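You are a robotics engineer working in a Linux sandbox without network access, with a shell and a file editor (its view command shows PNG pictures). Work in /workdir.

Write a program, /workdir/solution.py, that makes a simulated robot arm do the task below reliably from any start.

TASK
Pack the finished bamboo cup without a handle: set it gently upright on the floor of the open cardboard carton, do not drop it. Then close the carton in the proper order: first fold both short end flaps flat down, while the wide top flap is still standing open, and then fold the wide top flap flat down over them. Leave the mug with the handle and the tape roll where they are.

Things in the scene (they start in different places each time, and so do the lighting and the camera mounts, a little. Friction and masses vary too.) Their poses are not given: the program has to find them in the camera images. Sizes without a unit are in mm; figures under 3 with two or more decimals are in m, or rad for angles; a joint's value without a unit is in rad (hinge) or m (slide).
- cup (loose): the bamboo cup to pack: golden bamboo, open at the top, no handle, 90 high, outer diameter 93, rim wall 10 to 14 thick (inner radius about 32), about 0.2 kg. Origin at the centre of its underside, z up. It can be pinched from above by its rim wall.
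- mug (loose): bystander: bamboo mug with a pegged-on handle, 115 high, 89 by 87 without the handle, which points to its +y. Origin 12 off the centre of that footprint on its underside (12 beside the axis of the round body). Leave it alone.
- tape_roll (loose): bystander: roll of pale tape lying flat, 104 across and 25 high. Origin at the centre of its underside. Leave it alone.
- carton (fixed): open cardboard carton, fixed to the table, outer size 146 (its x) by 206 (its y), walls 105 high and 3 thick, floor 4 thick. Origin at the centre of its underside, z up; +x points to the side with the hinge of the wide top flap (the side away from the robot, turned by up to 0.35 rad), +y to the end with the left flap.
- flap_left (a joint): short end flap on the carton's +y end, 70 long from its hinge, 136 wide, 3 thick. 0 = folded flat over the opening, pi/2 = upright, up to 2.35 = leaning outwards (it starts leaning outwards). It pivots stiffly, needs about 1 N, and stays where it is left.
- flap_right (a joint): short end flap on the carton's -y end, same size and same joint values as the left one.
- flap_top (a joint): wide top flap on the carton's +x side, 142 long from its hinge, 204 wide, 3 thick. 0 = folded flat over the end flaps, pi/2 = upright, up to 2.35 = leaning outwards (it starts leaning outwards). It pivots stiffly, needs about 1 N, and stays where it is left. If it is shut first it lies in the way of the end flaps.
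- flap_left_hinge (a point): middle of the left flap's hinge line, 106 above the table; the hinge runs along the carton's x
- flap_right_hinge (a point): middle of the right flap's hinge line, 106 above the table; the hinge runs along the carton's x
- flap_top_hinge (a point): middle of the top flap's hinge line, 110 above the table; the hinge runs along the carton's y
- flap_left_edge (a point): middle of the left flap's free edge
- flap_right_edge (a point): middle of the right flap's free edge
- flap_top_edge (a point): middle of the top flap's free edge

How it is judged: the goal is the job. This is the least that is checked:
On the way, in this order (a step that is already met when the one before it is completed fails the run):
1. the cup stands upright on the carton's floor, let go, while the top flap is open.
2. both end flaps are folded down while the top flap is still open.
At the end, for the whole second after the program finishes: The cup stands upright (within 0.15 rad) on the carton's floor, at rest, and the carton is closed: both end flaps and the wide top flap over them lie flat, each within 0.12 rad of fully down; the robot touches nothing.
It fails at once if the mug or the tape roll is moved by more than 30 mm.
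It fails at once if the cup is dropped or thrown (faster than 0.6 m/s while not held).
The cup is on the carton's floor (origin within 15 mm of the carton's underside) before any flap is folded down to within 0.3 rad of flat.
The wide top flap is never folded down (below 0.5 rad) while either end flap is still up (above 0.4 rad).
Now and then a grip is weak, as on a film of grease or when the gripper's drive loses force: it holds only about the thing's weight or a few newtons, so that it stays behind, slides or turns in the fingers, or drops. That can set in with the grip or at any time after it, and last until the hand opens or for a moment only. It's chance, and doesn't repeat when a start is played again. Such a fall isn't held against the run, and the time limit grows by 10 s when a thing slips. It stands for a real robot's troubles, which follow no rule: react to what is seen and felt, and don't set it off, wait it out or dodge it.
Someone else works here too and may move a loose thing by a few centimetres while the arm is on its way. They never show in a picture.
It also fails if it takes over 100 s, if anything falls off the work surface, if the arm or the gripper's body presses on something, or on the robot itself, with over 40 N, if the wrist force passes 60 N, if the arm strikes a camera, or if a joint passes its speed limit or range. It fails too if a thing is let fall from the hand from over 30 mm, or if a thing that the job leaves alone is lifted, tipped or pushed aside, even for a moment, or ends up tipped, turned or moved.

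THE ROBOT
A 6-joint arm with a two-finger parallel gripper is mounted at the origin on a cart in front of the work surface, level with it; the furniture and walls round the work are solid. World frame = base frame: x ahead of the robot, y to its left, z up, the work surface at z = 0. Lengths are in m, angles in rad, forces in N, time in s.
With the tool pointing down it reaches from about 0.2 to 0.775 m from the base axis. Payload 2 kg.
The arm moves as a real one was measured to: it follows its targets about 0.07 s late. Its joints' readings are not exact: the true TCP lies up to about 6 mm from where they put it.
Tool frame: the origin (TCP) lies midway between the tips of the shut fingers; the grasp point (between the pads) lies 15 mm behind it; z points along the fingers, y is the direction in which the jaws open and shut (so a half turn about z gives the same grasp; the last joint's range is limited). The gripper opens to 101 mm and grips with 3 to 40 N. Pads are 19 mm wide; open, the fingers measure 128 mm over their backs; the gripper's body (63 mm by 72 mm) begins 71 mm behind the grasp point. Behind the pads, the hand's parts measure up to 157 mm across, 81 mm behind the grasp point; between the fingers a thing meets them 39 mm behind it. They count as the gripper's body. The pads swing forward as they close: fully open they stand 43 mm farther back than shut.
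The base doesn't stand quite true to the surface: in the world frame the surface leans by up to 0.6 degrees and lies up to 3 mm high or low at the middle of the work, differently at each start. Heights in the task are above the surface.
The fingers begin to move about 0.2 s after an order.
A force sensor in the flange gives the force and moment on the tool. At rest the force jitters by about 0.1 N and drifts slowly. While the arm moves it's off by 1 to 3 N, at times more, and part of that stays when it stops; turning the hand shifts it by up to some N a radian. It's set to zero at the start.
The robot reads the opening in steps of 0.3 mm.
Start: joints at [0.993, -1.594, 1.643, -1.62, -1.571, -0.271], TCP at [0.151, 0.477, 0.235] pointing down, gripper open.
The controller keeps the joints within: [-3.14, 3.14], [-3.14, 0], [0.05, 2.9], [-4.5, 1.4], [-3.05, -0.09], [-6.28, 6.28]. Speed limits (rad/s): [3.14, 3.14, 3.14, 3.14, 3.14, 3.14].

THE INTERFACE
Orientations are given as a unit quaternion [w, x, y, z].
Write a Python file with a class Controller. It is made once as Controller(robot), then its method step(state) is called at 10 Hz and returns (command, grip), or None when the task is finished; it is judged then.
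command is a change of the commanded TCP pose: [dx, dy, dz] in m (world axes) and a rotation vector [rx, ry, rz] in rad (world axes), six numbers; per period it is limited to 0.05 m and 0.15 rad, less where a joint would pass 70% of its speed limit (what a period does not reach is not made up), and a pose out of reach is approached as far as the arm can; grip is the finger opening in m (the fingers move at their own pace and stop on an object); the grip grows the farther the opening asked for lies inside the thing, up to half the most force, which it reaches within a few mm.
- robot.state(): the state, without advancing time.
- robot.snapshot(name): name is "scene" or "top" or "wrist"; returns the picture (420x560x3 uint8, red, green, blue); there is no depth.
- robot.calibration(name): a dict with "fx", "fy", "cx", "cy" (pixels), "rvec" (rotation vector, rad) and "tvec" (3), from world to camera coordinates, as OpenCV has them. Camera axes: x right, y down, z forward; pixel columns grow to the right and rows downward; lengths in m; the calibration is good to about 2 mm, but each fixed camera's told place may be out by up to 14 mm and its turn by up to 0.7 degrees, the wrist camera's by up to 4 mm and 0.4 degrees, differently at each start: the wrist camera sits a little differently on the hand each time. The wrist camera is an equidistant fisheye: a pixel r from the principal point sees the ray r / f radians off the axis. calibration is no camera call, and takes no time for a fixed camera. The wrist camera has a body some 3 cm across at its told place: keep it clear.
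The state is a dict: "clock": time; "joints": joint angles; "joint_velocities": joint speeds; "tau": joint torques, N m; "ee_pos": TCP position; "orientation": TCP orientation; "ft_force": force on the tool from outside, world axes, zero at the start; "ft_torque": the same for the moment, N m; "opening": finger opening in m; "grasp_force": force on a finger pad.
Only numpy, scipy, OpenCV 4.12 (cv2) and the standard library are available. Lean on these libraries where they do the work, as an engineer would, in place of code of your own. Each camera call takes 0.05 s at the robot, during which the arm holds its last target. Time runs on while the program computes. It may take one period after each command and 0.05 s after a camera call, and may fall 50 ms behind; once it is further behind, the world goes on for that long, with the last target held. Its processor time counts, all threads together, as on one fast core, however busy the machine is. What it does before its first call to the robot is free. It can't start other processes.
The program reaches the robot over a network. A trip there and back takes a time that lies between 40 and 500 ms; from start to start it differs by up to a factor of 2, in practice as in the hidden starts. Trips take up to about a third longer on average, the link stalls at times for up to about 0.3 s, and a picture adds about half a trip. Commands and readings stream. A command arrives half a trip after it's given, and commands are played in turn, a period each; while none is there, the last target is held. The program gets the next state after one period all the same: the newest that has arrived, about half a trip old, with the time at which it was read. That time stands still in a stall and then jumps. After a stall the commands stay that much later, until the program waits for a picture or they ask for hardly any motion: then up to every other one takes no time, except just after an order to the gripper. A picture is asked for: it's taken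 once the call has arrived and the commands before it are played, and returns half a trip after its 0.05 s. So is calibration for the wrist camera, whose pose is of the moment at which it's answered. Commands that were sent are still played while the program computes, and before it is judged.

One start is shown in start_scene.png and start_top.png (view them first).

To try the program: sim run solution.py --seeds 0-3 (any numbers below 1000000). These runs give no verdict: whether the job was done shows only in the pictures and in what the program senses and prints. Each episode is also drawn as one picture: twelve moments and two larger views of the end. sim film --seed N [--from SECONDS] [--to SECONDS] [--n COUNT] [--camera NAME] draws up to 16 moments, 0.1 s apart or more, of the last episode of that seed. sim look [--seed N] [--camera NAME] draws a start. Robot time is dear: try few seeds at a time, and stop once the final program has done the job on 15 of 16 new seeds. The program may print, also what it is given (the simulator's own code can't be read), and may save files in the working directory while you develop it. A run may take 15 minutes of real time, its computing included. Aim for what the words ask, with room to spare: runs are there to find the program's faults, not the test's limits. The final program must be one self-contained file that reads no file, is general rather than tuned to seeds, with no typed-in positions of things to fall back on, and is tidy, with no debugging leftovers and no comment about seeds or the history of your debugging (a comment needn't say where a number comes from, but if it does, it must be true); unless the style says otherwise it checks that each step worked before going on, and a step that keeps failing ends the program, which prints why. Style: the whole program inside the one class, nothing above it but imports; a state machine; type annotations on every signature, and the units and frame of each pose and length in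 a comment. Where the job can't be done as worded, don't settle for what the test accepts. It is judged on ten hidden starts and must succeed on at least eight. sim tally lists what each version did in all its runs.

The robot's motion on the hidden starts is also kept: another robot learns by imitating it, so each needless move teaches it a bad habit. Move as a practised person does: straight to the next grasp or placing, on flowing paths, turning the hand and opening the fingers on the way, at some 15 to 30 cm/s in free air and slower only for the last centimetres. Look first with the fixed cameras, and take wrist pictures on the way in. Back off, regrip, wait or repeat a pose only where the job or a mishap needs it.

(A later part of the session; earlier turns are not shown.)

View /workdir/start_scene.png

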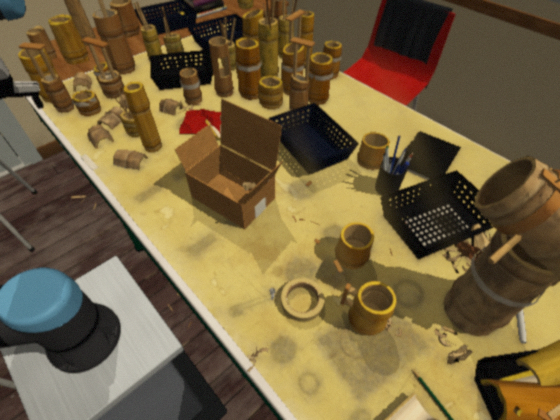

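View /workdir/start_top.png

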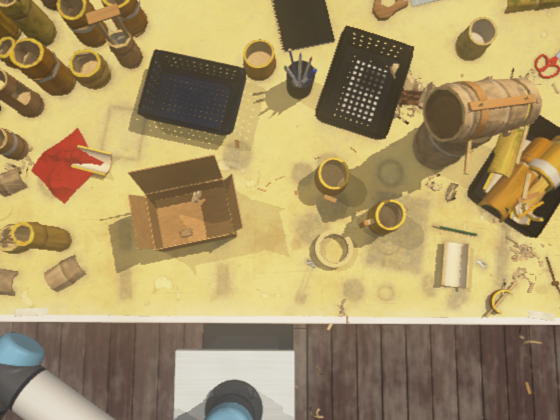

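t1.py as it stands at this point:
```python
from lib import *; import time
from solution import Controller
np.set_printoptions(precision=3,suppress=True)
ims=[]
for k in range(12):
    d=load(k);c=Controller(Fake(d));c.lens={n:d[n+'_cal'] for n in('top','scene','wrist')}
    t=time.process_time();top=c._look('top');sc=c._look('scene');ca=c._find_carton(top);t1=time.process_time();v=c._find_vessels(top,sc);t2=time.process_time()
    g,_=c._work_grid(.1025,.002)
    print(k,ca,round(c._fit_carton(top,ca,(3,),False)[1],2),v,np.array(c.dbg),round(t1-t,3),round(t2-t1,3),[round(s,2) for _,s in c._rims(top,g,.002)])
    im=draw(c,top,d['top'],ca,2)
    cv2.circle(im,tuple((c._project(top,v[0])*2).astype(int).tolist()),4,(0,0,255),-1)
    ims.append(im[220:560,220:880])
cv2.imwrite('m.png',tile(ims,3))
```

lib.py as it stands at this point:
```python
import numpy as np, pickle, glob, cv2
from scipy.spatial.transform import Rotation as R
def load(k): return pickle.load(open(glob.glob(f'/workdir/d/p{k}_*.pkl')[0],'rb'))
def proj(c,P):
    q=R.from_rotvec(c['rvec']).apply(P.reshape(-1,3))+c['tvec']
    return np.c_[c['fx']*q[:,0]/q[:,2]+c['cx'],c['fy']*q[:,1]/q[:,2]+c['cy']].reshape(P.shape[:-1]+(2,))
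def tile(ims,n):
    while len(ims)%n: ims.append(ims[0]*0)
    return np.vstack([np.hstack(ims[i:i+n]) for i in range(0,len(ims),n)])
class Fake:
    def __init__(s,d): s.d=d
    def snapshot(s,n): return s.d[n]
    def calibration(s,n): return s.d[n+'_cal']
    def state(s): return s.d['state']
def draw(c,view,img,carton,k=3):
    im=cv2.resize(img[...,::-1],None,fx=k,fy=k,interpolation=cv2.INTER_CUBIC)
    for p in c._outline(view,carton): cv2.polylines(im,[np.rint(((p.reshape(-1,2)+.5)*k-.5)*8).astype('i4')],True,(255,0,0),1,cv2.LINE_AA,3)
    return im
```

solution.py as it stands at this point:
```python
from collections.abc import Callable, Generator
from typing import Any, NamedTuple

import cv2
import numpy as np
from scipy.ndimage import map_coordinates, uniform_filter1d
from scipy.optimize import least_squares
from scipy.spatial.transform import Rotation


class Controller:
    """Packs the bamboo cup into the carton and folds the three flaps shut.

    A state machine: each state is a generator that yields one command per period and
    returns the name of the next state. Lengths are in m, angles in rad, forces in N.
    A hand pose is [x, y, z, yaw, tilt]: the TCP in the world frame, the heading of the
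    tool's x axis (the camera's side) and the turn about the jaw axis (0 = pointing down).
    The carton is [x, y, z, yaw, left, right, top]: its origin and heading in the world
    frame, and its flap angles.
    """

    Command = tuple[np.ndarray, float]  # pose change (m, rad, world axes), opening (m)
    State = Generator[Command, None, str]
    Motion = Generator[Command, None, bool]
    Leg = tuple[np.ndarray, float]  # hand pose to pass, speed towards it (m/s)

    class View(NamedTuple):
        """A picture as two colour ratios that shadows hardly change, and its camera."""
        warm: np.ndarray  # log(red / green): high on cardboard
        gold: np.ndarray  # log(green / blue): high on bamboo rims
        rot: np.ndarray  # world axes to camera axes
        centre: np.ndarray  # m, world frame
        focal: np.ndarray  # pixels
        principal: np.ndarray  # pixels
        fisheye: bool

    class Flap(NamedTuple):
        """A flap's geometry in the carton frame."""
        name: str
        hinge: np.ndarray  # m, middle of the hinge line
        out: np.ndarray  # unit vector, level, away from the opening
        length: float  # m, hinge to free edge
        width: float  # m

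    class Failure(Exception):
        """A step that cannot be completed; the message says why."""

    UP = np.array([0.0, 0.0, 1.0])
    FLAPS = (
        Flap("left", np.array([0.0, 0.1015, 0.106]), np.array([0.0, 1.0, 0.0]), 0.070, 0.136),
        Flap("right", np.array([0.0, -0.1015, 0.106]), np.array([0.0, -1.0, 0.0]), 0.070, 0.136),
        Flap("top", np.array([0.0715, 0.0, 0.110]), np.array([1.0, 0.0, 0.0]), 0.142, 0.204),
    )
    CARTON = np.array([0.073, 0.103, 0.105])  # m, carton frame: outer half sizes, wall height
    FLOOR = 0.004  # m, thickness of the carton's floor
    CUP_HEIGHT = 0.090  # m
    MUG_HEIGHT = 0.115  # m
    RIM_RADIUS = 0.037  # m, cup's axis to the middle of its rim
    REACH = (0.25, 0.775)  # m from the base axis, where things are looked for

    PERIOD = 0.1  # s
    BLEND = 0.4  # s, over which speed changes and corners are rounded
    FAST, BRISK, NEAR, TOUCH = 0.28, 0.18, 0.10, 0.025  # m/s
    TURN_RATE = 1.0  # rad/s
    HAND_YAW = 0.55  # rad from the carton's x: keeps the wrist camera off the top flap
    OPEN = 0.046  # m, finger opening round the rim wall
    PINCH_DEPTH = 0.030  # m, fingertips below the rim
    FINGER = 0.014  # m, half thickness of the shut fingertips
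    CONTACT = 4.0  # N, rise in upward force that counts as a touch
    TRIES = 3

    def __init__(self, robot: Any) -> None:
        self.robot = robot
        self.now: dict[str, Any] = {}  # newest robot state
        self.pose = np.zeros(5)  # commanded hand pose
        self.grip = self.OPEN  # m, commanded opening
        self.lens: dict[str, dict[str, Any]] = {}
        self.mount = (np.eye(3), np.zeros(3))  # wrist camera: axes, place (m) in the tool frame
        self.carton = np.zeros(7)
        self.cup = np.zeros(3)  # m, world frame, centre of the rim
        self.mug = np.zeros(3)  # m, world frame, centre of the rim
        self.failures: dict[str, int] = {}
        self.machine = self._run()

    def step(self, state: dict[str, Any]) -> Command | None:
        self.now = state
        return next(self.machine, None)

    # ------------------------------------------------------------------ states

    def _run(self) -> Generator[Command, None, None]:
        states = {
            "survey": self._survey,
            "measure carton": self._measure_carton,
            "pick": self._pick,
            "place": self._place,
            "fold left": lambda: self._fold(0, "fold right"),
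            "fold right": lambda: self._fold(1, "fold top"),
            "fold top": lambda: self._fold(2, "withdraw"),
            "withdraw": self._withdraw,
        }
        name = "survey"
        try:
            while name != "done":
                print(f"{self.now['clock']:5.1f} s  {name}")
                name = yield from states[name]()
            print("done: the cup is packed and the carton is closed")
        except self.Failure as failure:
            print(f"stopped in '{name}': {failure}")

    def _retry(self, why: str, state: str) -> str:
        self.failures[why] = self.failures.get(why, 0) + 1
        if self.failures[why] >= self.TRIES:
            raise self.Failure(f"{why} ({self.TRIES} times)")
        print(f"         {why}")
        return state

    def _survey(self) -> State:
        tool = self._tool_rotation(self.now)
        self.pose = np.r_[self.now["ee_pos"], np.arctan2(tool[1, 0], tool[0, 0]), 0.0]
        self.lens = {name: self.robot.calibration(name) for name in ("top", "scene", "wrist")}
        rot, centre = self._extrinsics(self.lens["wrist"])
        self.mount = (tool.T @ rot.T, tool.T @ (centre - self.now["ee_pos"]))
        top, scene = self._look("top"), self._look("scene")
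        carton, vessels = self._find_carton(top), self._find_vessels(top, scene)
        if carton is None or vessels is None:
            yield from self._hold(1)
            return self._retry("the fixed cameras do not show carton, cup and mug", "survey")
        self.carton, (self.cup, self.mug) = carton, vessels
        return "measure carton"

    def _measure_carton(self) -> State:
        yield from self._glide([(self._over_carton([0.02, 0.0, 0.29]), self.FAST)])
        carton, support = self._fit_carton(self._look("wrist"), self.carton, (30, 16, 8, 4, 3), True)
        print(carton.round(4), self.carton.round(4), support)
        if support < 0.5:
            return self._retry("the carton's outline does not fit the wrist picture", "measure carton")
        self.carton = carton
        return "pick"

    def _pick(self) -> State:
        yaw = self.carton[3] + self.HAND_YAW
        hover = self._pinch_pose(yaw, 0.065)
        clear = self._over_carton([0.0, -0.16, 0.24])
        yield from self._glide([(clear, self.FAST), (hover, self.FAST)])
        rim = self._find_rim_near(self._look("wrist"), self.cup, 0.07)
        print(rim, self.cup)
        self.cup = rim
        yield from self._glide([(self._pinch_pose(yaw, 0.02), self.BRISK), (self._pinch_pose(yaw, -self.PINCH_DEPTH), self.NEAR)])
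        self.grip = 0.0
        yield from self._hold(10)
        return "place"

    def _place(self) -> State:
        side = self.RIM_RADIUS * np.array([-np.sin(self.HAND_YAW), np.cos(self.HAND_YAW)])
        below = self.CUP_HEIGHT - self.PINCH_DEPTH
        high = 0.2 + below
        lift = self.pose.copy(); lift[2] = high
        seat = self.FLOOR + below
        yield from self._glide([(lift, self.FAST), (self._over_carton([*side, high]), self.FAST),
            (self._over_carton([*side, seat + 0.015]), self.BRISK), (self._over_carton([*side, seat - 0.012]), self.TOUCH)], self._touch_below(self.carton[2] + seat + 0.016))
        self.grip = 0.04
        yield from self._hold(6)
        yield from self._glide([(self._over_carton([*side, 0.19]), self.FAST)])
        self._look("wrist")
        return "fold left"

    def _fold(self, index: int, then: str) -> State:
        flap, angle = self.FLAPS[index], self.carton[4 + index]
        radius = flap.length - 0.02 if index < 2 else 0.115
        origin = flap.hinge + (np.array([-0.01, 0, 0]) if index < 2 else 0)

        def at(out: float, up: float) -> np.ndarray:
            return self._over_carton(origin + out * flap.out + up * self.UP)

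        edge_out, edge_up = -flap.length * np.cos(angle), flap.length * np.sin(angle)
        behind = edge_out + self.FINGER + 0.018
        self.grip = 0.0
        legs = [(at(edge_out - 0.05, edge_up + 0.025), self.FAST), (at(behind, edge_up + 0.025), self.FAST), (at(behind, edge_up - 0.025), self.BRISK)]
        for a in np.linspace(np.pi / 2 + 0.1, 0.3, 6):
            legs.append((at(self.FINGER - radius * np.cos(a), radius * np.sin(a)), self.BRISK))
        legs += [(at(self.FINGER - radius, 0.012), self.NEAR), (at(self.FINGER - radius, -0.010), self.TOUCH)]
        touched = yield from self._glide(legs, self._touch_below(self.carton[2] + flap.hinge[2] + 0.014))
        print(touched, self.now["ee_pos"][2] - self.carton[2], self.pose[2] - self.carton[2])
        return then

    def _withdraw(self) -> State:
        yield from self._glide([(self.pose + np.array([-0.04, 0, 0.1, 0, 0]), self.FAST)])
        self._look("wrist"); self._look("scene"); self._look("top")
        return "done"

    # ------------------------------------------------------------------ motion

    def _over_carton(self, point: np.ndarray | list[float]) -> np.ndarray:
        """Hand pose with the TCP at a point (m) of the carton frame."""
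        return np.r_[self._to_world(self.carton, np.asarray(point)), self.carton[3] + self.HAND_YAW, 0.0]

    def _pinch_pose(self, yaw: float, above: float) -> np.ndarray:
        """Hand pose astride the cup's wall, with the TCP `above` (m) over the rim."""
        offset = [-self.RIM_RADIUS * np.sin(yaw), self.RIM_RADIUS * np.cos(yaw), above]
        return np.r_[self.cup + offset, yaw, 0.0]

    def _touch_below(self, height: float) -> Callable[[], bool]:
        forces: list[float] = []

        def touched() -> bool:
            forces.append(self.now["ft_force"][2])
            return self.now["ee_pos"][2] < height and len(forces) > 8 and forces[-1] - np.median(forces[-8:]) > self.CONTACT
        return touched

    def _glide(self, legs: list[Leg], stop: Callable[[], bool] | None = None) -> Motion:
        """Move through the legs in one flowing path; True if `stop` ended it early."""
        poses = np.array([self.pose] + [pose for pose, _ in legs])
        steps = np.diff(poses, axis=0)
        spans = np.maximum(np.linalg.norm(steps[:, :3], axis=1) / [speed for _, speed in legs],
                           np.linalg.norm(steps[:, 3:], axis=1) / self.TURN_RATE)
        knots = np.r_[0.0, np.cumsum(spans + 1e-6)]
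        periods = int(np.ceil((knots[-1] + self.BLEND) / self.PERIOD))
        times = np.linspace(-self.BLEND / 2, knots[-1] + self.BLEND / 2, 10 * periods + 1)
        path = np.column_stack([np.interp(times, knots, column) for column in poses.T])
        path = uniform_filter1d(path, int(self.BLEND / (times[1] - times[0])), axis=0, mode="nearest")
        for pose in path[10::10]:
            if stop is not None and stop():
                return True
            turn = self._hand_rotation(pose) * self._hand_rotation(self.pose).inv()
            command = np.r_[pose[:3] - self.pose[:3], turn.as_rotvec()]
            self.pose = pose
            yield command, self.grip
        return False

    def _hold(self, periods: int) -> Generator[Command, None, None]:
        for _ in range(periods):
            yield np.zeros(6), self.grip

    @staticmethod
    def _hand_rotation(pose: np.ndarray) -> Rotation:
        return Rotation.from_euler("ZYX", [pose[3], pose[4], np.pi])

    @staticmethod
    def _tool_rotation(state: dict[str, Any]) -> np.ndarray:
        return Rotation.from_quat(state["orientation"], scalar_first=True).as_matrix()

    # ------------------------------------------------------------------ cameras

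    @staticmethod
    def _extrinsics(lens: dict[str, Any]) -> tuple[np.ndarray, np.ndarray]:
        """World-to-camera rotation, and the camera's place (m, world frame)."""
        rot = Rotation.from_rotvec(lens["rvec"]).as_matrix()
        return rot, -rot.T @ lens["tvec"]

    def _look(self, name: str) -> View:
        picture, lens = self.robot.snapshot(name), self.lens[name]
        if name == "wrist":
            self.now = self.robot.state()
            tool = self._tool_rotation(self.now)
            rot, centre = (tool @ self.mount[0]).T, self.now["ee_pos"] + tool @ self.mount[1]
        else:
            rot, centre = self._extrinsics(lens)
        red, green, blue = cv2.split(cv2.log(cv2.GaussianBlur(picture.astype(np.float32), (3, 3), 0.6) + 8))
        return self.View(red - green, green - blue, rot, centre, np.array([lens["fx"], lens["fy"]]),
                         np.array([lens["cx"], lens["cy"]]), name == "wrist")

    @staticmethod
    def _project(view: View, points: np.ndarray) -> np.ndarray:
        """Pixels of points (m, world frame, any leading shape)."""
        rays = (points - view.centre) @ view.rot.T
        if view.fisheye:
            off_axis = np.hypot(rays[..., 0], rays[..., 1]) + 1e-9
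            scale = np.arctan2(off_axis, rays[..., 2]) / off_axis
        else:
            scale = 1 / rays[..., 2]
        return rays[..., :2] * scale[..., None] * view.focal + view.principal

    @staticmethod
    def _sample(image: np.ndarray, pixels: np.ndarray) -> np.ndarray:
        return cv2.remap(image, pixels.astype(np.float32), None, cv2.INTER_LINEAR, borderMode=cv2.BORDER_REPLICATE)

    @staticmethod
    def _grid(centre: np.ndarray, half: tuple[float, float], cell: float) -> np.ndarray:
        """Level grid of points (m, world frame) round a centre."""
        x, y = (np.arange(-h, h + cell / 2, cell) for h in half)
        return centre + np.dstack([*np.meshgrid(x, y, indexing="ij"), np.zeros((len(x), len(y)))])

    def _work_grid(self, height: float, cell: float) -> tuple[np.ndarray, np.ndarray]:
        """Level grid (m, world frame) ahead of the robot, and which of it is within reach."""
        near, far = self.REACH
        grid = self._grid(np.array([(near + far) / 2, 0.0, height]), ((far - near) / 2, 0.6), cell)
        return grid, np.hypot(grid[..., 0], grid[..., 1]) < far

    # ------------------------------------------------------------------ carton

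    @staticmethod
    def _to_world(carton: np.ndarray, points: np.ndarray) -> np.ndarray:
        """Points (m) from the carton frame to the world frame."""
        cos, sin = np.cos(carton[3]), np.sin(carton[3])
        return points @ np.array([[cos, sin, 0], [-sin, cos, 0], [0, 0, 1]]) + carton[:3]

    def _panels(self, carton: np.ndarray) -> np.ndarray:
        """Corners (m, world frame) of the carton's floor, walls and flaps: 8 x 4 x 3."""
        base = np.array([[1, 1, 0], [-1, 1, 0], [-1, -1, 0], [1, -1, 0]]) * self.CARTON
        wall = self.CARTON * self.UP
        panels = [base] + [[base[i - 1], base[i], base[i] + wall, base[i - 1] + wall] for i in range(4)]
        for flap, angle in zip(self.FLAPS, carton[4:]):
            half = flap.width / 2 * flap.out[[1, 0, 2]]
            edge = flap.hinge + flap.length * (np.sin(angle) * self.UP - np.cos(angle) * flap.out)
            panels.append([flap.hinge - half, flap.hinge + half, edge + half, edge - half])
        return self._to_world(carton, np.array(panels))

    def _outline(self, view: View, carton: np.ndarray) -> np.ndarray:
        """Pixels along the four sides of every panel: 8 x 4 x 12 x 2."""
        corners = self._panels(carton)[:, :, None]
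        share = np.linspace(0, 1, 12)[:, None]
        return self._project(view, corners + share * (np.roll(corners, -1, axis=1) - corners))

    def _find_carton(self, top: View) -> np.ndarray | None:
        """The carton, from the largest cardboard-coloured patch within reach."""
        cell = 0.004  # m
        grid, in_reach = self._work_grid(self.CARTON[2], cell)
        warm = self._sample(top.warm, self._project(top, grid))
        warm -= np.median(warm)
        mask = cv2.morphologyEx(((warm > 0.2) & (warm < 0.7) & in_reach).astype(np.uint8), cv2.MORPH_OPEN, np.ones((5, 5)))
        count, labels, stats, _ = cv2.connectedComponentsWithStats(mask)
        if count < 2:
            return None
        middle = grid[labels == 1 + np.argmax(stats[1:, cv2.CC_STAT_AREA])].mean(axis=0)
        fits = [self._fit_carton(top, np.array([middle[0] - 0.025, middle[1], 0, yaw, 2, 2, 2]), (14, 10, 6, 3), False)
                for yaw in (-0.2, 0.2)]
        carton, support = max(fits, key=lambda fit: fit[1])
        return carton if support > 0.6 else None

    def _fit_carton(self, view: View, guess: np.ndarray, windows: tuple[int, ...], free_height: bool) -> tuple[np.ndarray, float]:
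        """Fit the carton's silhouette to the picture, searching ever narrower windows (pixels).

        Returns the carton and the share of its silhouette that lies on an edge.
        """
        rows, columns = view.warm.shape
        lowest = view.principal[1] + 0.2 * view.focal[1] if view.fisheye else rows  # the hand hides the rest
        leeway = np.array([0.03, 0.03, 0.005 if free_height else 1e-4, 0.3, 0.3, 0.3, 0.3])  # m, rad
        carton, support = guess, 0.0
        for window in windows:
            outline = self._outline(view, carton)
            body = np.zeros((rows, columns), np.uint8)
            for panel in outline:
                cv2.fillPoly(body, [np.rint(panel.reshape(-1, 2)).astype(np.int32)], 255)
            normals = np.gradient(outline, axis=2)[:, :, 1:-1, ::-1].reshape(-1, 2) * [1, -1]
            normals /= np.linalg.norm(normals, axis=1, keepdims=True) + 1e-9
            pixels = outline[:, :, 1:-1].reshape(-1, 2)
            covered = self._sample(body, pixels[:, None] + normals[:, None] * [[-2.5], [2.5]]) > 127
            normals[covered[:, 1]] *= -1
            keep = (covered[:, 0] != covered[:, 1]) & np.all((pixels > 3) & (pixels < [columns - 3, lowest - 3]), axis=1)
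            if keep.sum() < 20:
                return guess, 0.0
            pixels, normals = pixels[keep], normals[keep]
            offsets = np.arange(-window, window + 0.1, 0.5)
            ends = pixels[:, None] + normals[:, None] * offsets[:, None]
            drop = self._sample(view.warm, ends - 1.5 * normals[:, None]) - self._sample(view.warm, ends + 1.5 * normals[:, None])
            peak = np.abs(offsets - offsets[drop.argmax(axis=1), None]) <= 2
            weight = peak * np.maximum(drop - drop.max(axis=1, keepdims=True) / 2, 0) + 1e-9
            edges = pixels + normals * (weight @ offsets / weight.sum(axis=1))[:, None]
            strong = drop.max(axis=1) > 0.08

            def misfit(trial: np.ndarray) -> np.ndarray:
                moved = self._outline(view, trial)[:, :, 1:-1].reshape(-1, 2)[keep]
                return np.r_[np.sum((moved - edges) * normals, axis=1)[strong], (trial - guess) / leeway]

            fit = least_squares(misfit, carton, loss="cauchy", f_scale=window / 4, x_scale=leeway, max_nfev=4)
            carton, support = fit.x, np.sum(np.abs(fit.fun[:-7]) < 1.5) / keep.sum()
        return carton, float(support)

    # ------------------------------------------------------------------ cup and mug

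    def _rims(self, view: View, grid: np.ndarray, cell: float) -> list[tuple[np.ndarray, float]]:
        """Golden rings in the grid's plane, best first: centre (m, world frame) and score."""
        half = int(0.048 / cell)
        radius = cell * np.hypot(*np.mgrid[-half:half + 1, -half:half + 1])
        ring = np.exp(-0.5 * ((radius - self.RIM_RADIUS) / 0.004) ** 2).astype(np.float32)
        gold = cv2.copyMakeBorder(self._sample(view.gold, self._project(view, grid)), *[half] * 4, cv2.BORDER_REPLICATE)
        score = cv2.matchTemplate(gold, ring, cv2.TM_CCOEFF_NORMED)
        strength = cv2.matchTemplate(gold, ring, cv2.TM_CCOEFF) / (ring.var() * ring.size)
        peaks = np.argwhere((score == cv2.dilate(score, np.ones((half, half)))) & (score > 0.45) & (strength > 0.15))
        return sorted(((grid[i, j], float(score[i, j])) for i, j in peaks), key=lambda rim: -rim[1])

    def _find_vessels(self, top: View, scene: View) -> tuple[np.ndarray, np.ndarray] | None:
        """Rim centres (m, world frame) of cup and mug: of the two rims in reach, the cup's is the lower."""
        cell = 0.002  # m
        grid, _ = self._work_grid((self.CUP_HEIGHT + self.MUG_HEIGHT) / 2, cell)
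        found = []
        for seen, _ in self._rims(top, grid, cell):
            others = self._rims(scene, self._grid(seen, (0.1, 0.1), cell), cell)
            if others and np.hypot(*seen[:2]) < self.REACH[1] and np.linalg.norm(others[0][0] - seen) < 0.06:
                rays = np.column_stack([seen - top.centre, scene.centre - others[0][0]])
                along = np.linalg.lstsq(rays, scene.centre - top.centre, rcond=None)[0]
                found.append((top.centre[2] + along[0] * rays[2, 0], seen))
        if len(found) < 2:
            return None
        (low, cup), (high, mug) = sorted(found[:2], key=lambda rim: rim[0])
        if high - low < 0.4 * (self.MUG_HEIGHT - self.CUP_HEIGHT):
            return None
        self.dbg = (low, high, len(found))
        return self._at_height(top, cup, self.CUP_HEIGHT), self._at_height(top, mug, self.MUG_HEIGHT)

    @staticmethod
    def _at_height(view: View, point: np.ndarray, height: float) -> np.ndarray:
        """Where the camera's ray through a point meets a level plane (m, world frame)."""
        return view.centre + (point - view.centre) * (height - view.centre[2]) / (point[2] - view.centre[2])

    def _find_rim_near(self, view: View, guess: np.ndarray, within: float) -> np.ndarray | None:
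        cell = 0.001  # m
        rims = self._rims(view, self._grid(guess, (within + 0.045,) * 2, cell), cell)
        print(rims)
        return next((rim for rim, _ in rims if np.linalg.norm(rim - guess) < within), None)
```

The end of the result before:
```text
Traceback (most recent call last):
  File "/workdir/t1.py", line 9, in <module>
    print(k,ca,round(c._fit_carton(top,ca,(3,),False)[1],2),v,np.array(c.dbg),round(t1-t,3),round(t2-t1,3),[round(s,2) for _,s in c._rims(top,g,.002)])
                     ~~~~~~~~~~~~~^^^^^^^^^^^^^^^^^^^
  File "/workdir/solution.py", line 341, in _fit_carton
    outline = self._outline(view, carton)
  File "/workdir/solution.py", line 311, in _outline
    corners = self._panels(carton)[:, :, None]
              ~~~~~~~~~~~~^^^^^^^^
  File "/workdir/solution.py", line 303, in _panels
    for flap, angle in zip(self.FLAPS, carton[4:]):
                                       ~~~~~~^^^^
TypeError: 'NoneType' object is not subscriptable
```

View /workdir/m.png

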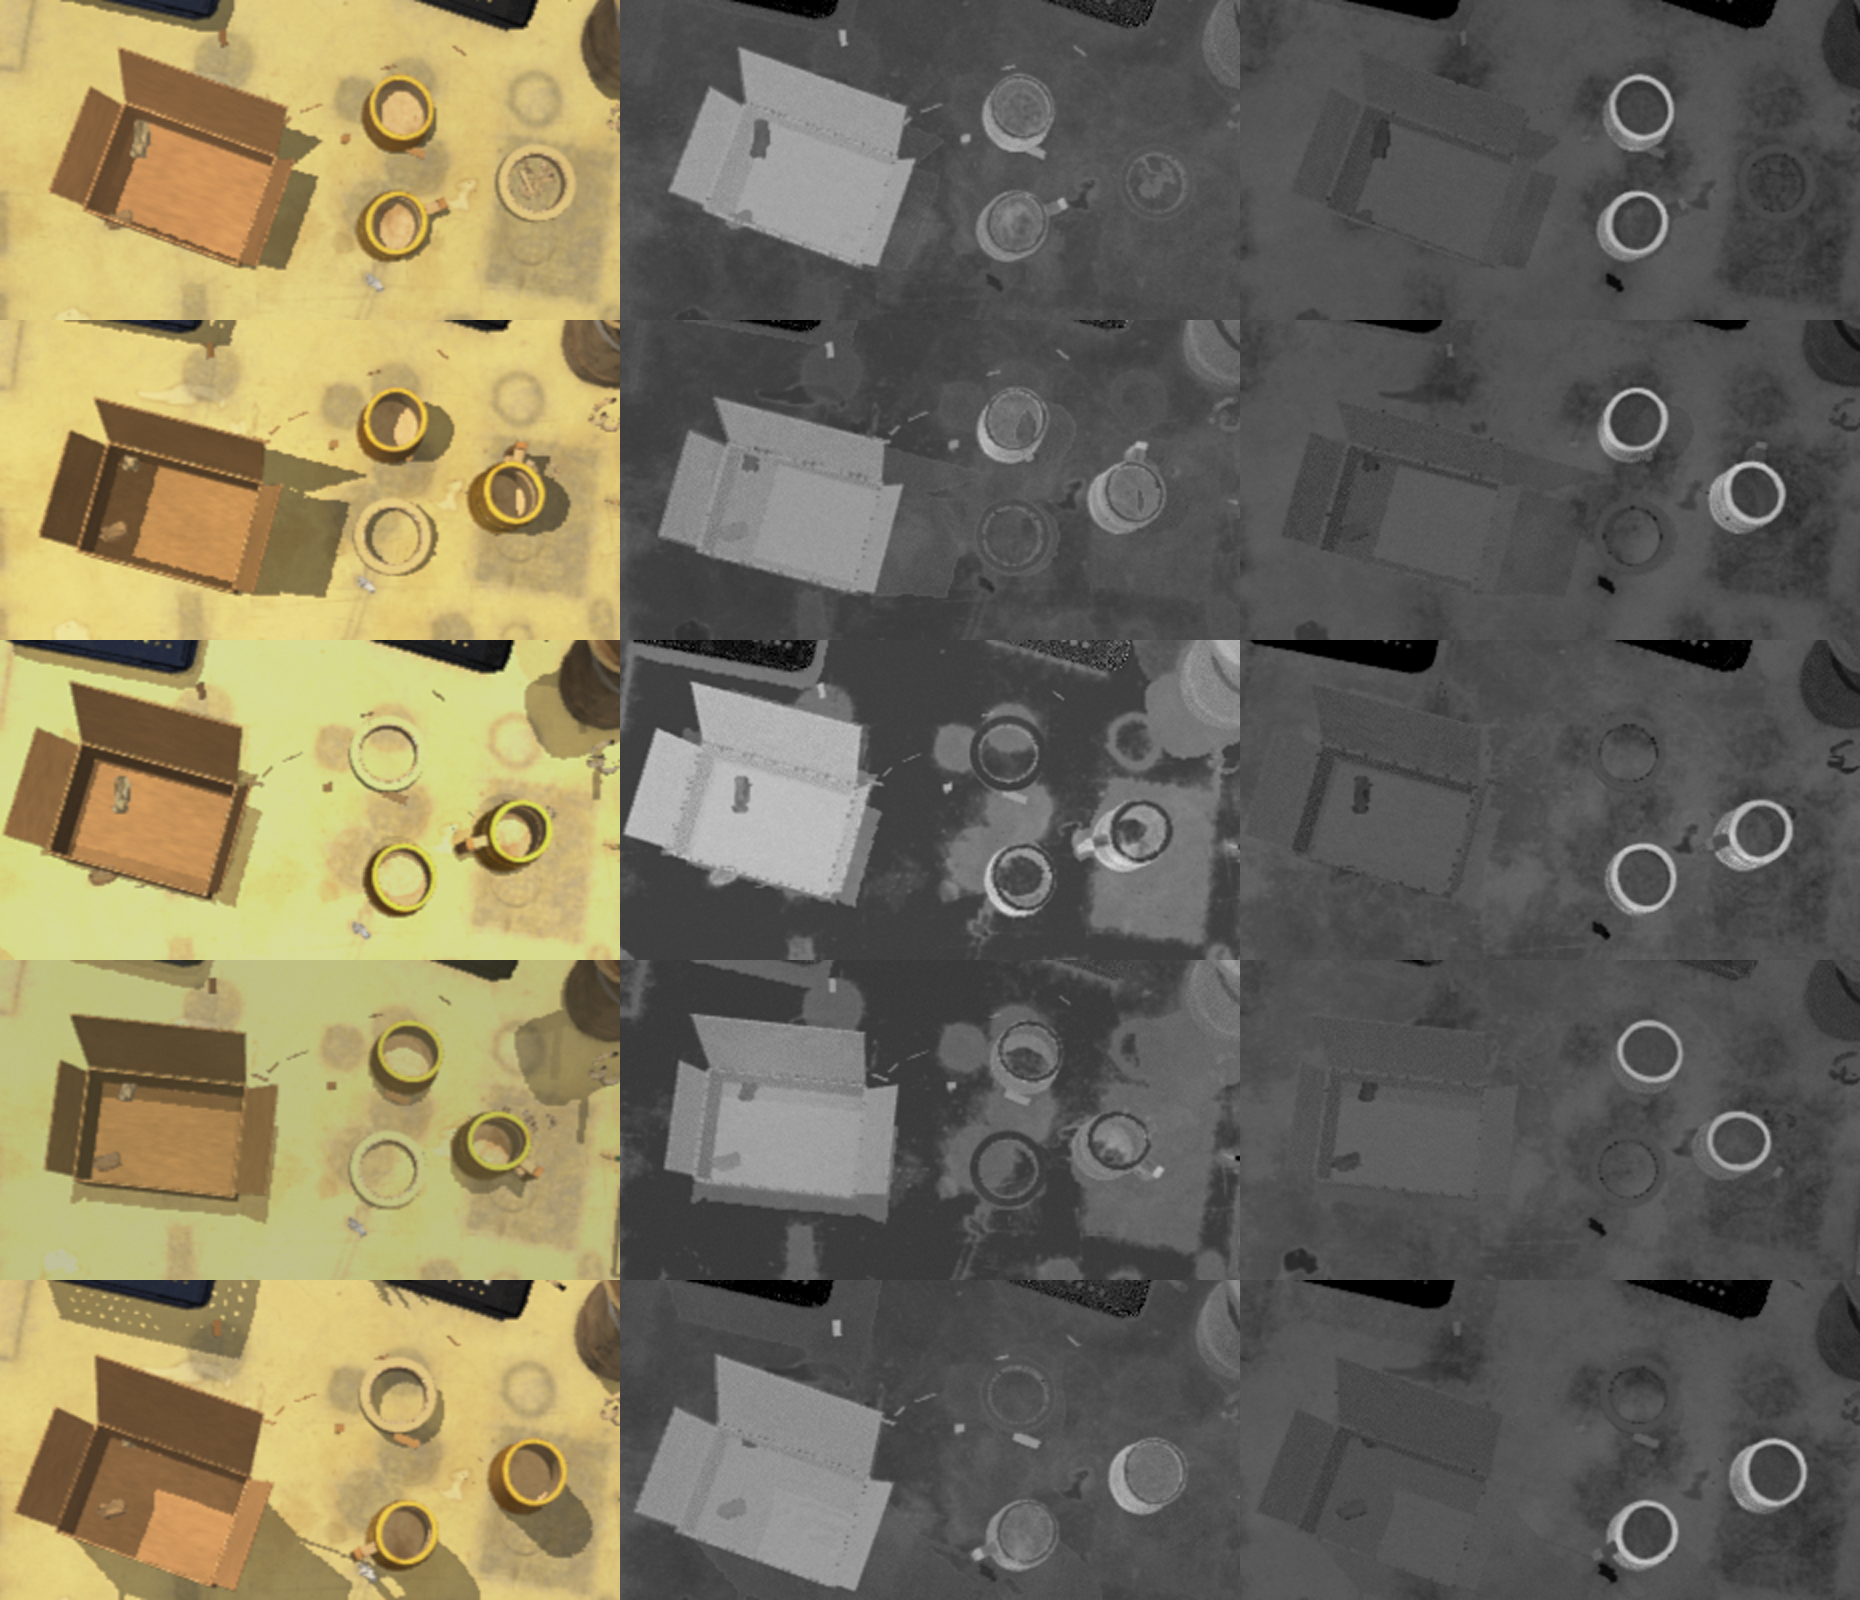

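```bash
cd /workdir; python3 - <<'E'
s=open('solution.py').read()
s=s.replace("""        warm -= np.median(warm)
        mask = cv2.morphologyEx(((warm > 0.2) & (warm < 0.7) & in_reach).astype(np.uint8), cv2.MORPH_OPEN, np.ones((5, 5)))
""","""        table, cardboard = np.percentile(warm[in_reach], [50, 94])
        mask = (warm > table + 0.65 * (cardboard - table)) & in_reach
        mask = cv2.morphologyEx(mask.astype(np.uint8), cv2.MORPH_OPEN, np.ones((5, 5)))
""").replace("> 0.08\n","> 0.05\n")
open('solution.py','w').write(s)
E
python3 t1.py
```

View /workdir/m.png

```text
Traceback (most recent call last):
  File "/workdir/t1.py", line 9, in <module>
    print(k,ca,round(c._fit_carton(top,ca,(3,),False)[1],2),v,np.array(c.dbg),round(t1-t,3),round(t2-t1,3),[round(s,2) for _,s in c._rims(top,g,.002)])
                     ~~~~~~~~~~~~~^^^^^^^^^^^^^^^^^^^
  File "/workdir/solution.py", line 342, in _fit_carton
    outline = self._outline(view, carton)
  File "/workdir/solution.py", line 311, in _outline
    corners = self._panels(carton)[:, :, None]
              ~~~~~~~~~~~~^^^^^^^^
  File "/workdir/solution.py", line 303, in _panels
    for flap, angle in zip(self.FLAPS, carton[4:]):
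                                       ~~~~~~^^^^
TypeError: 'NoneType' object is not subscriptable
```

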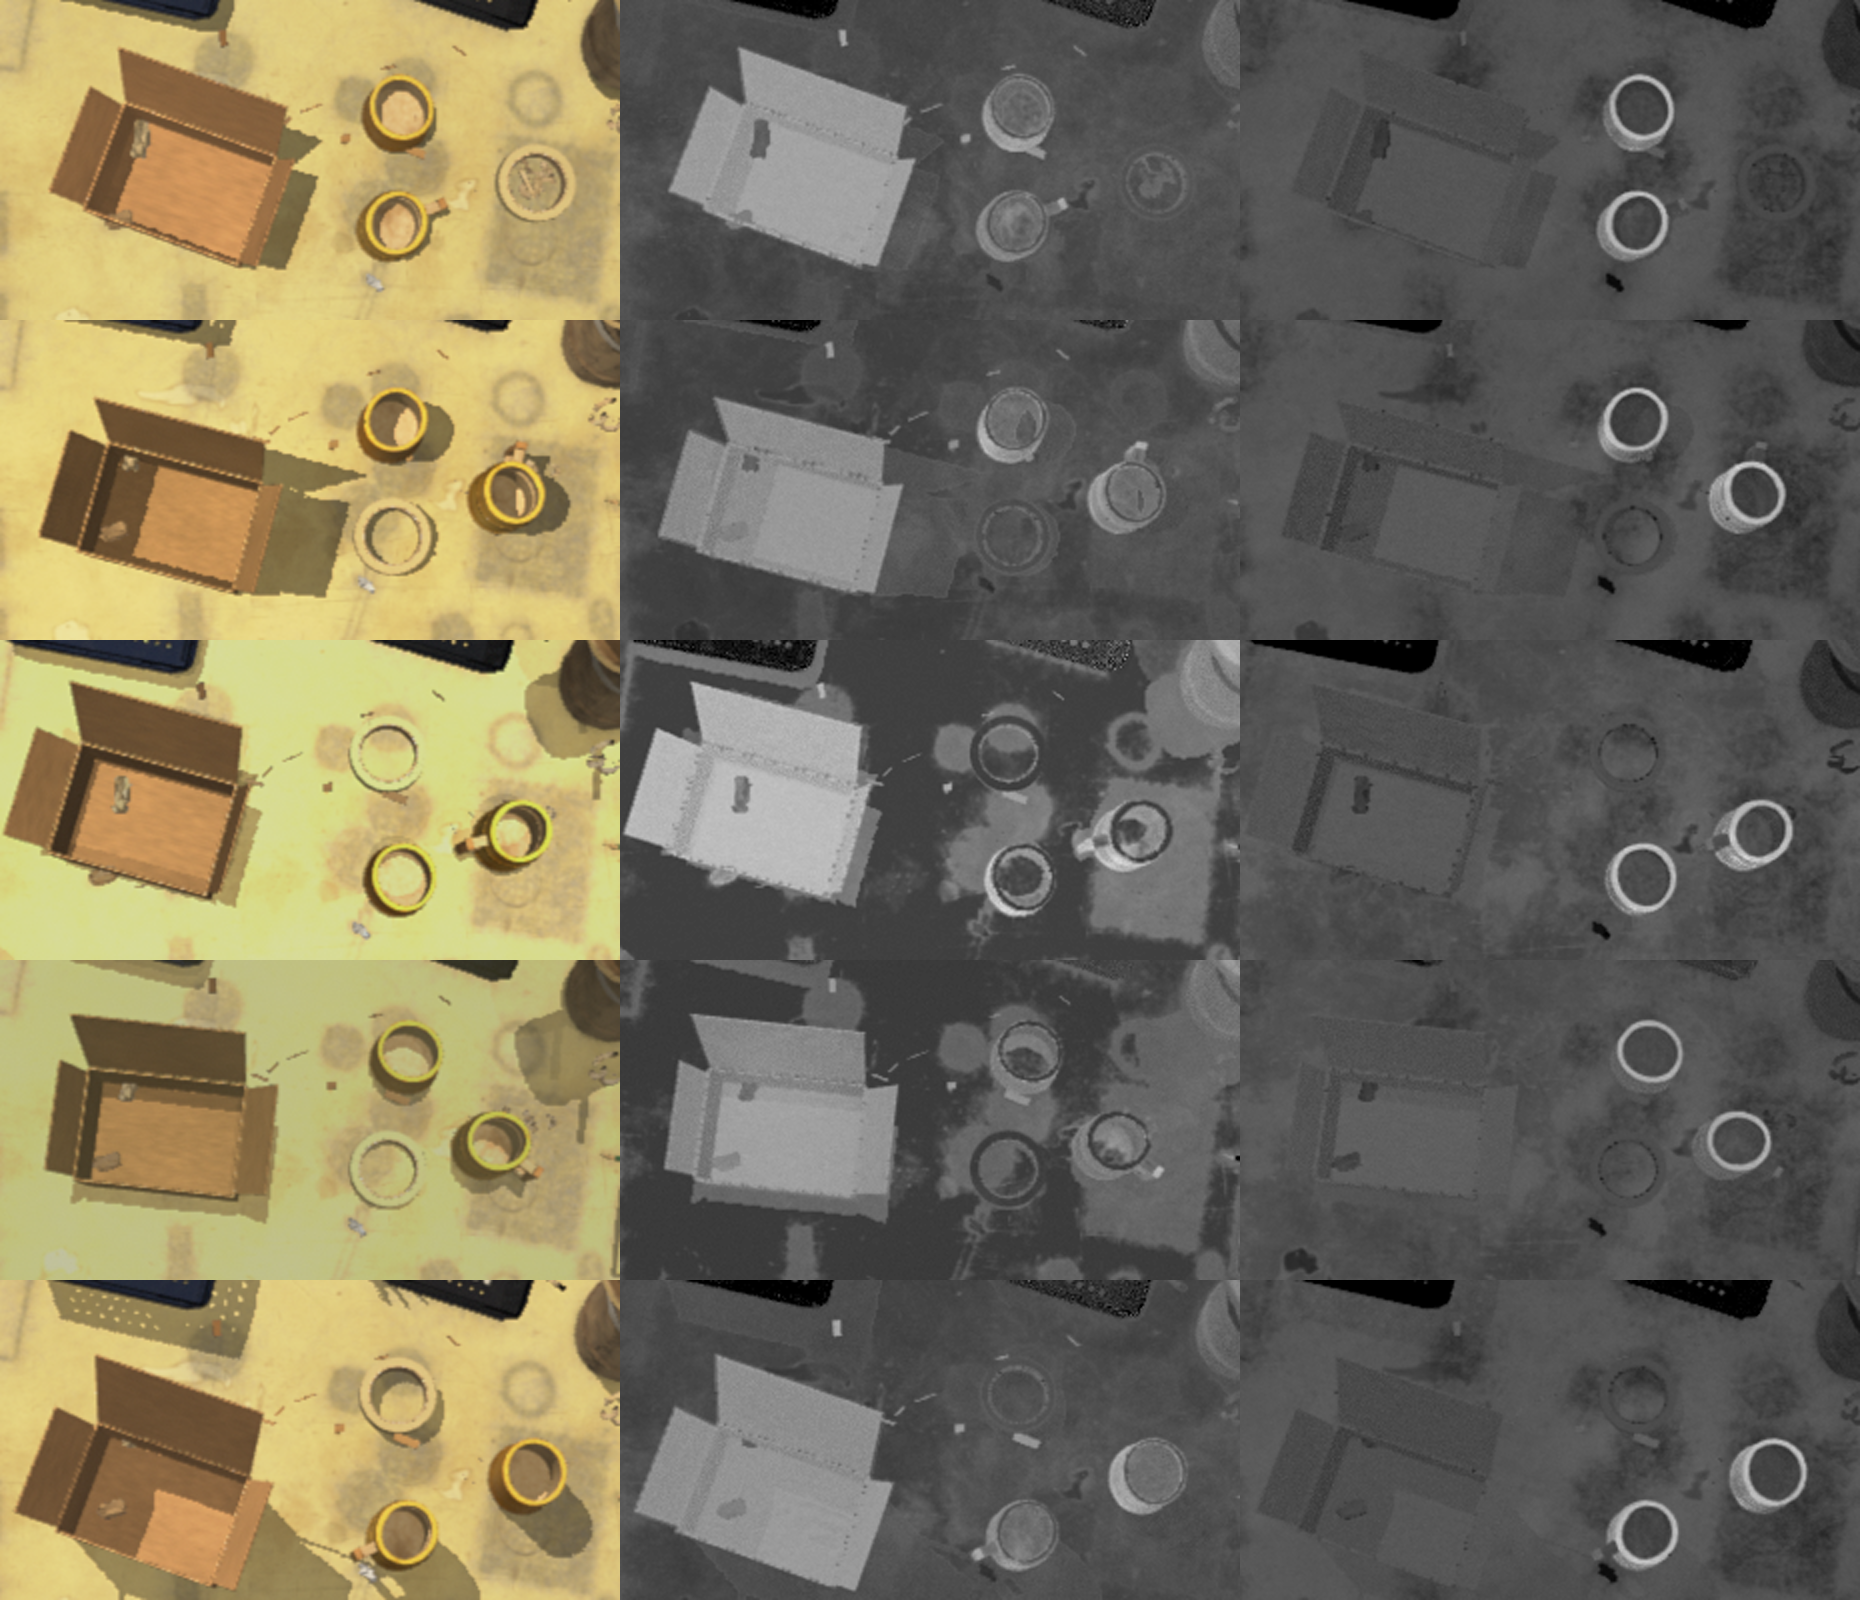

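```bash
cd /workdir; cat > t2.py <<'E'
from lib import *; import time
from solution import Controller
np.set_printoptions(precision=3,suppress=True)
d=load(0);c=Controller(Fake(d));c.lens={n:d[n+'_cal'] for n in('top','scene','wrist')}
top=c._look('top')
f=c._fit_carton
def g(*a):
    r=f(*a);print(a[1],r);return r
c._fit_carton=g
c._find_carton(top)
ca=np.array([.51,.03,0,-.33,2,2,2.])
for w in (14,10,6,3): ca,s=g(top,ca,(w,),False)
E
python3 t2.py
```

```text
[ 0.513  0.047  0.    -0.2    2.     2.     2.   ] (array([ 0.515,  0.043,  0.   , -0.297,  2.112,  1.959,  1.914]), 0.16)
[0.513 0.047 0.    0.2   2.    2.    2.   ] (array([0.543, 0.036, 0.   , 0.129, 2.284, 1.798, 1.696]), 0.3673469387755102)
[ 0.51  0.03  0.   -0.33  2.    2.    2.  ] (array([ 0.51,  0.03,  0.  , -0.33,  2.  ,  2.  ,  2.  ]), 0.12)
[ 0.51  0.03  0.   -0.33  2.    2.    2.  ] (array([ 0.51,  0.03,  0.  , -0.33,  2.  ,  2.  ,  2.  ]), 0.12)
[ 0.51  0.03  0.   -0.33  2.    2.    2.  ] (array([ 0.51,  0.03,  0.  , -0.33,  2.  ,  2.  ,  2.  ]), 0.12)
[ 0.51  0.03  0.   -0.33  2.    2.    2.  ] (array([ 0.51,  0.03,  0.  , -0.33,  2.  ,  2.  ,  2.  ]), 0.12)
```

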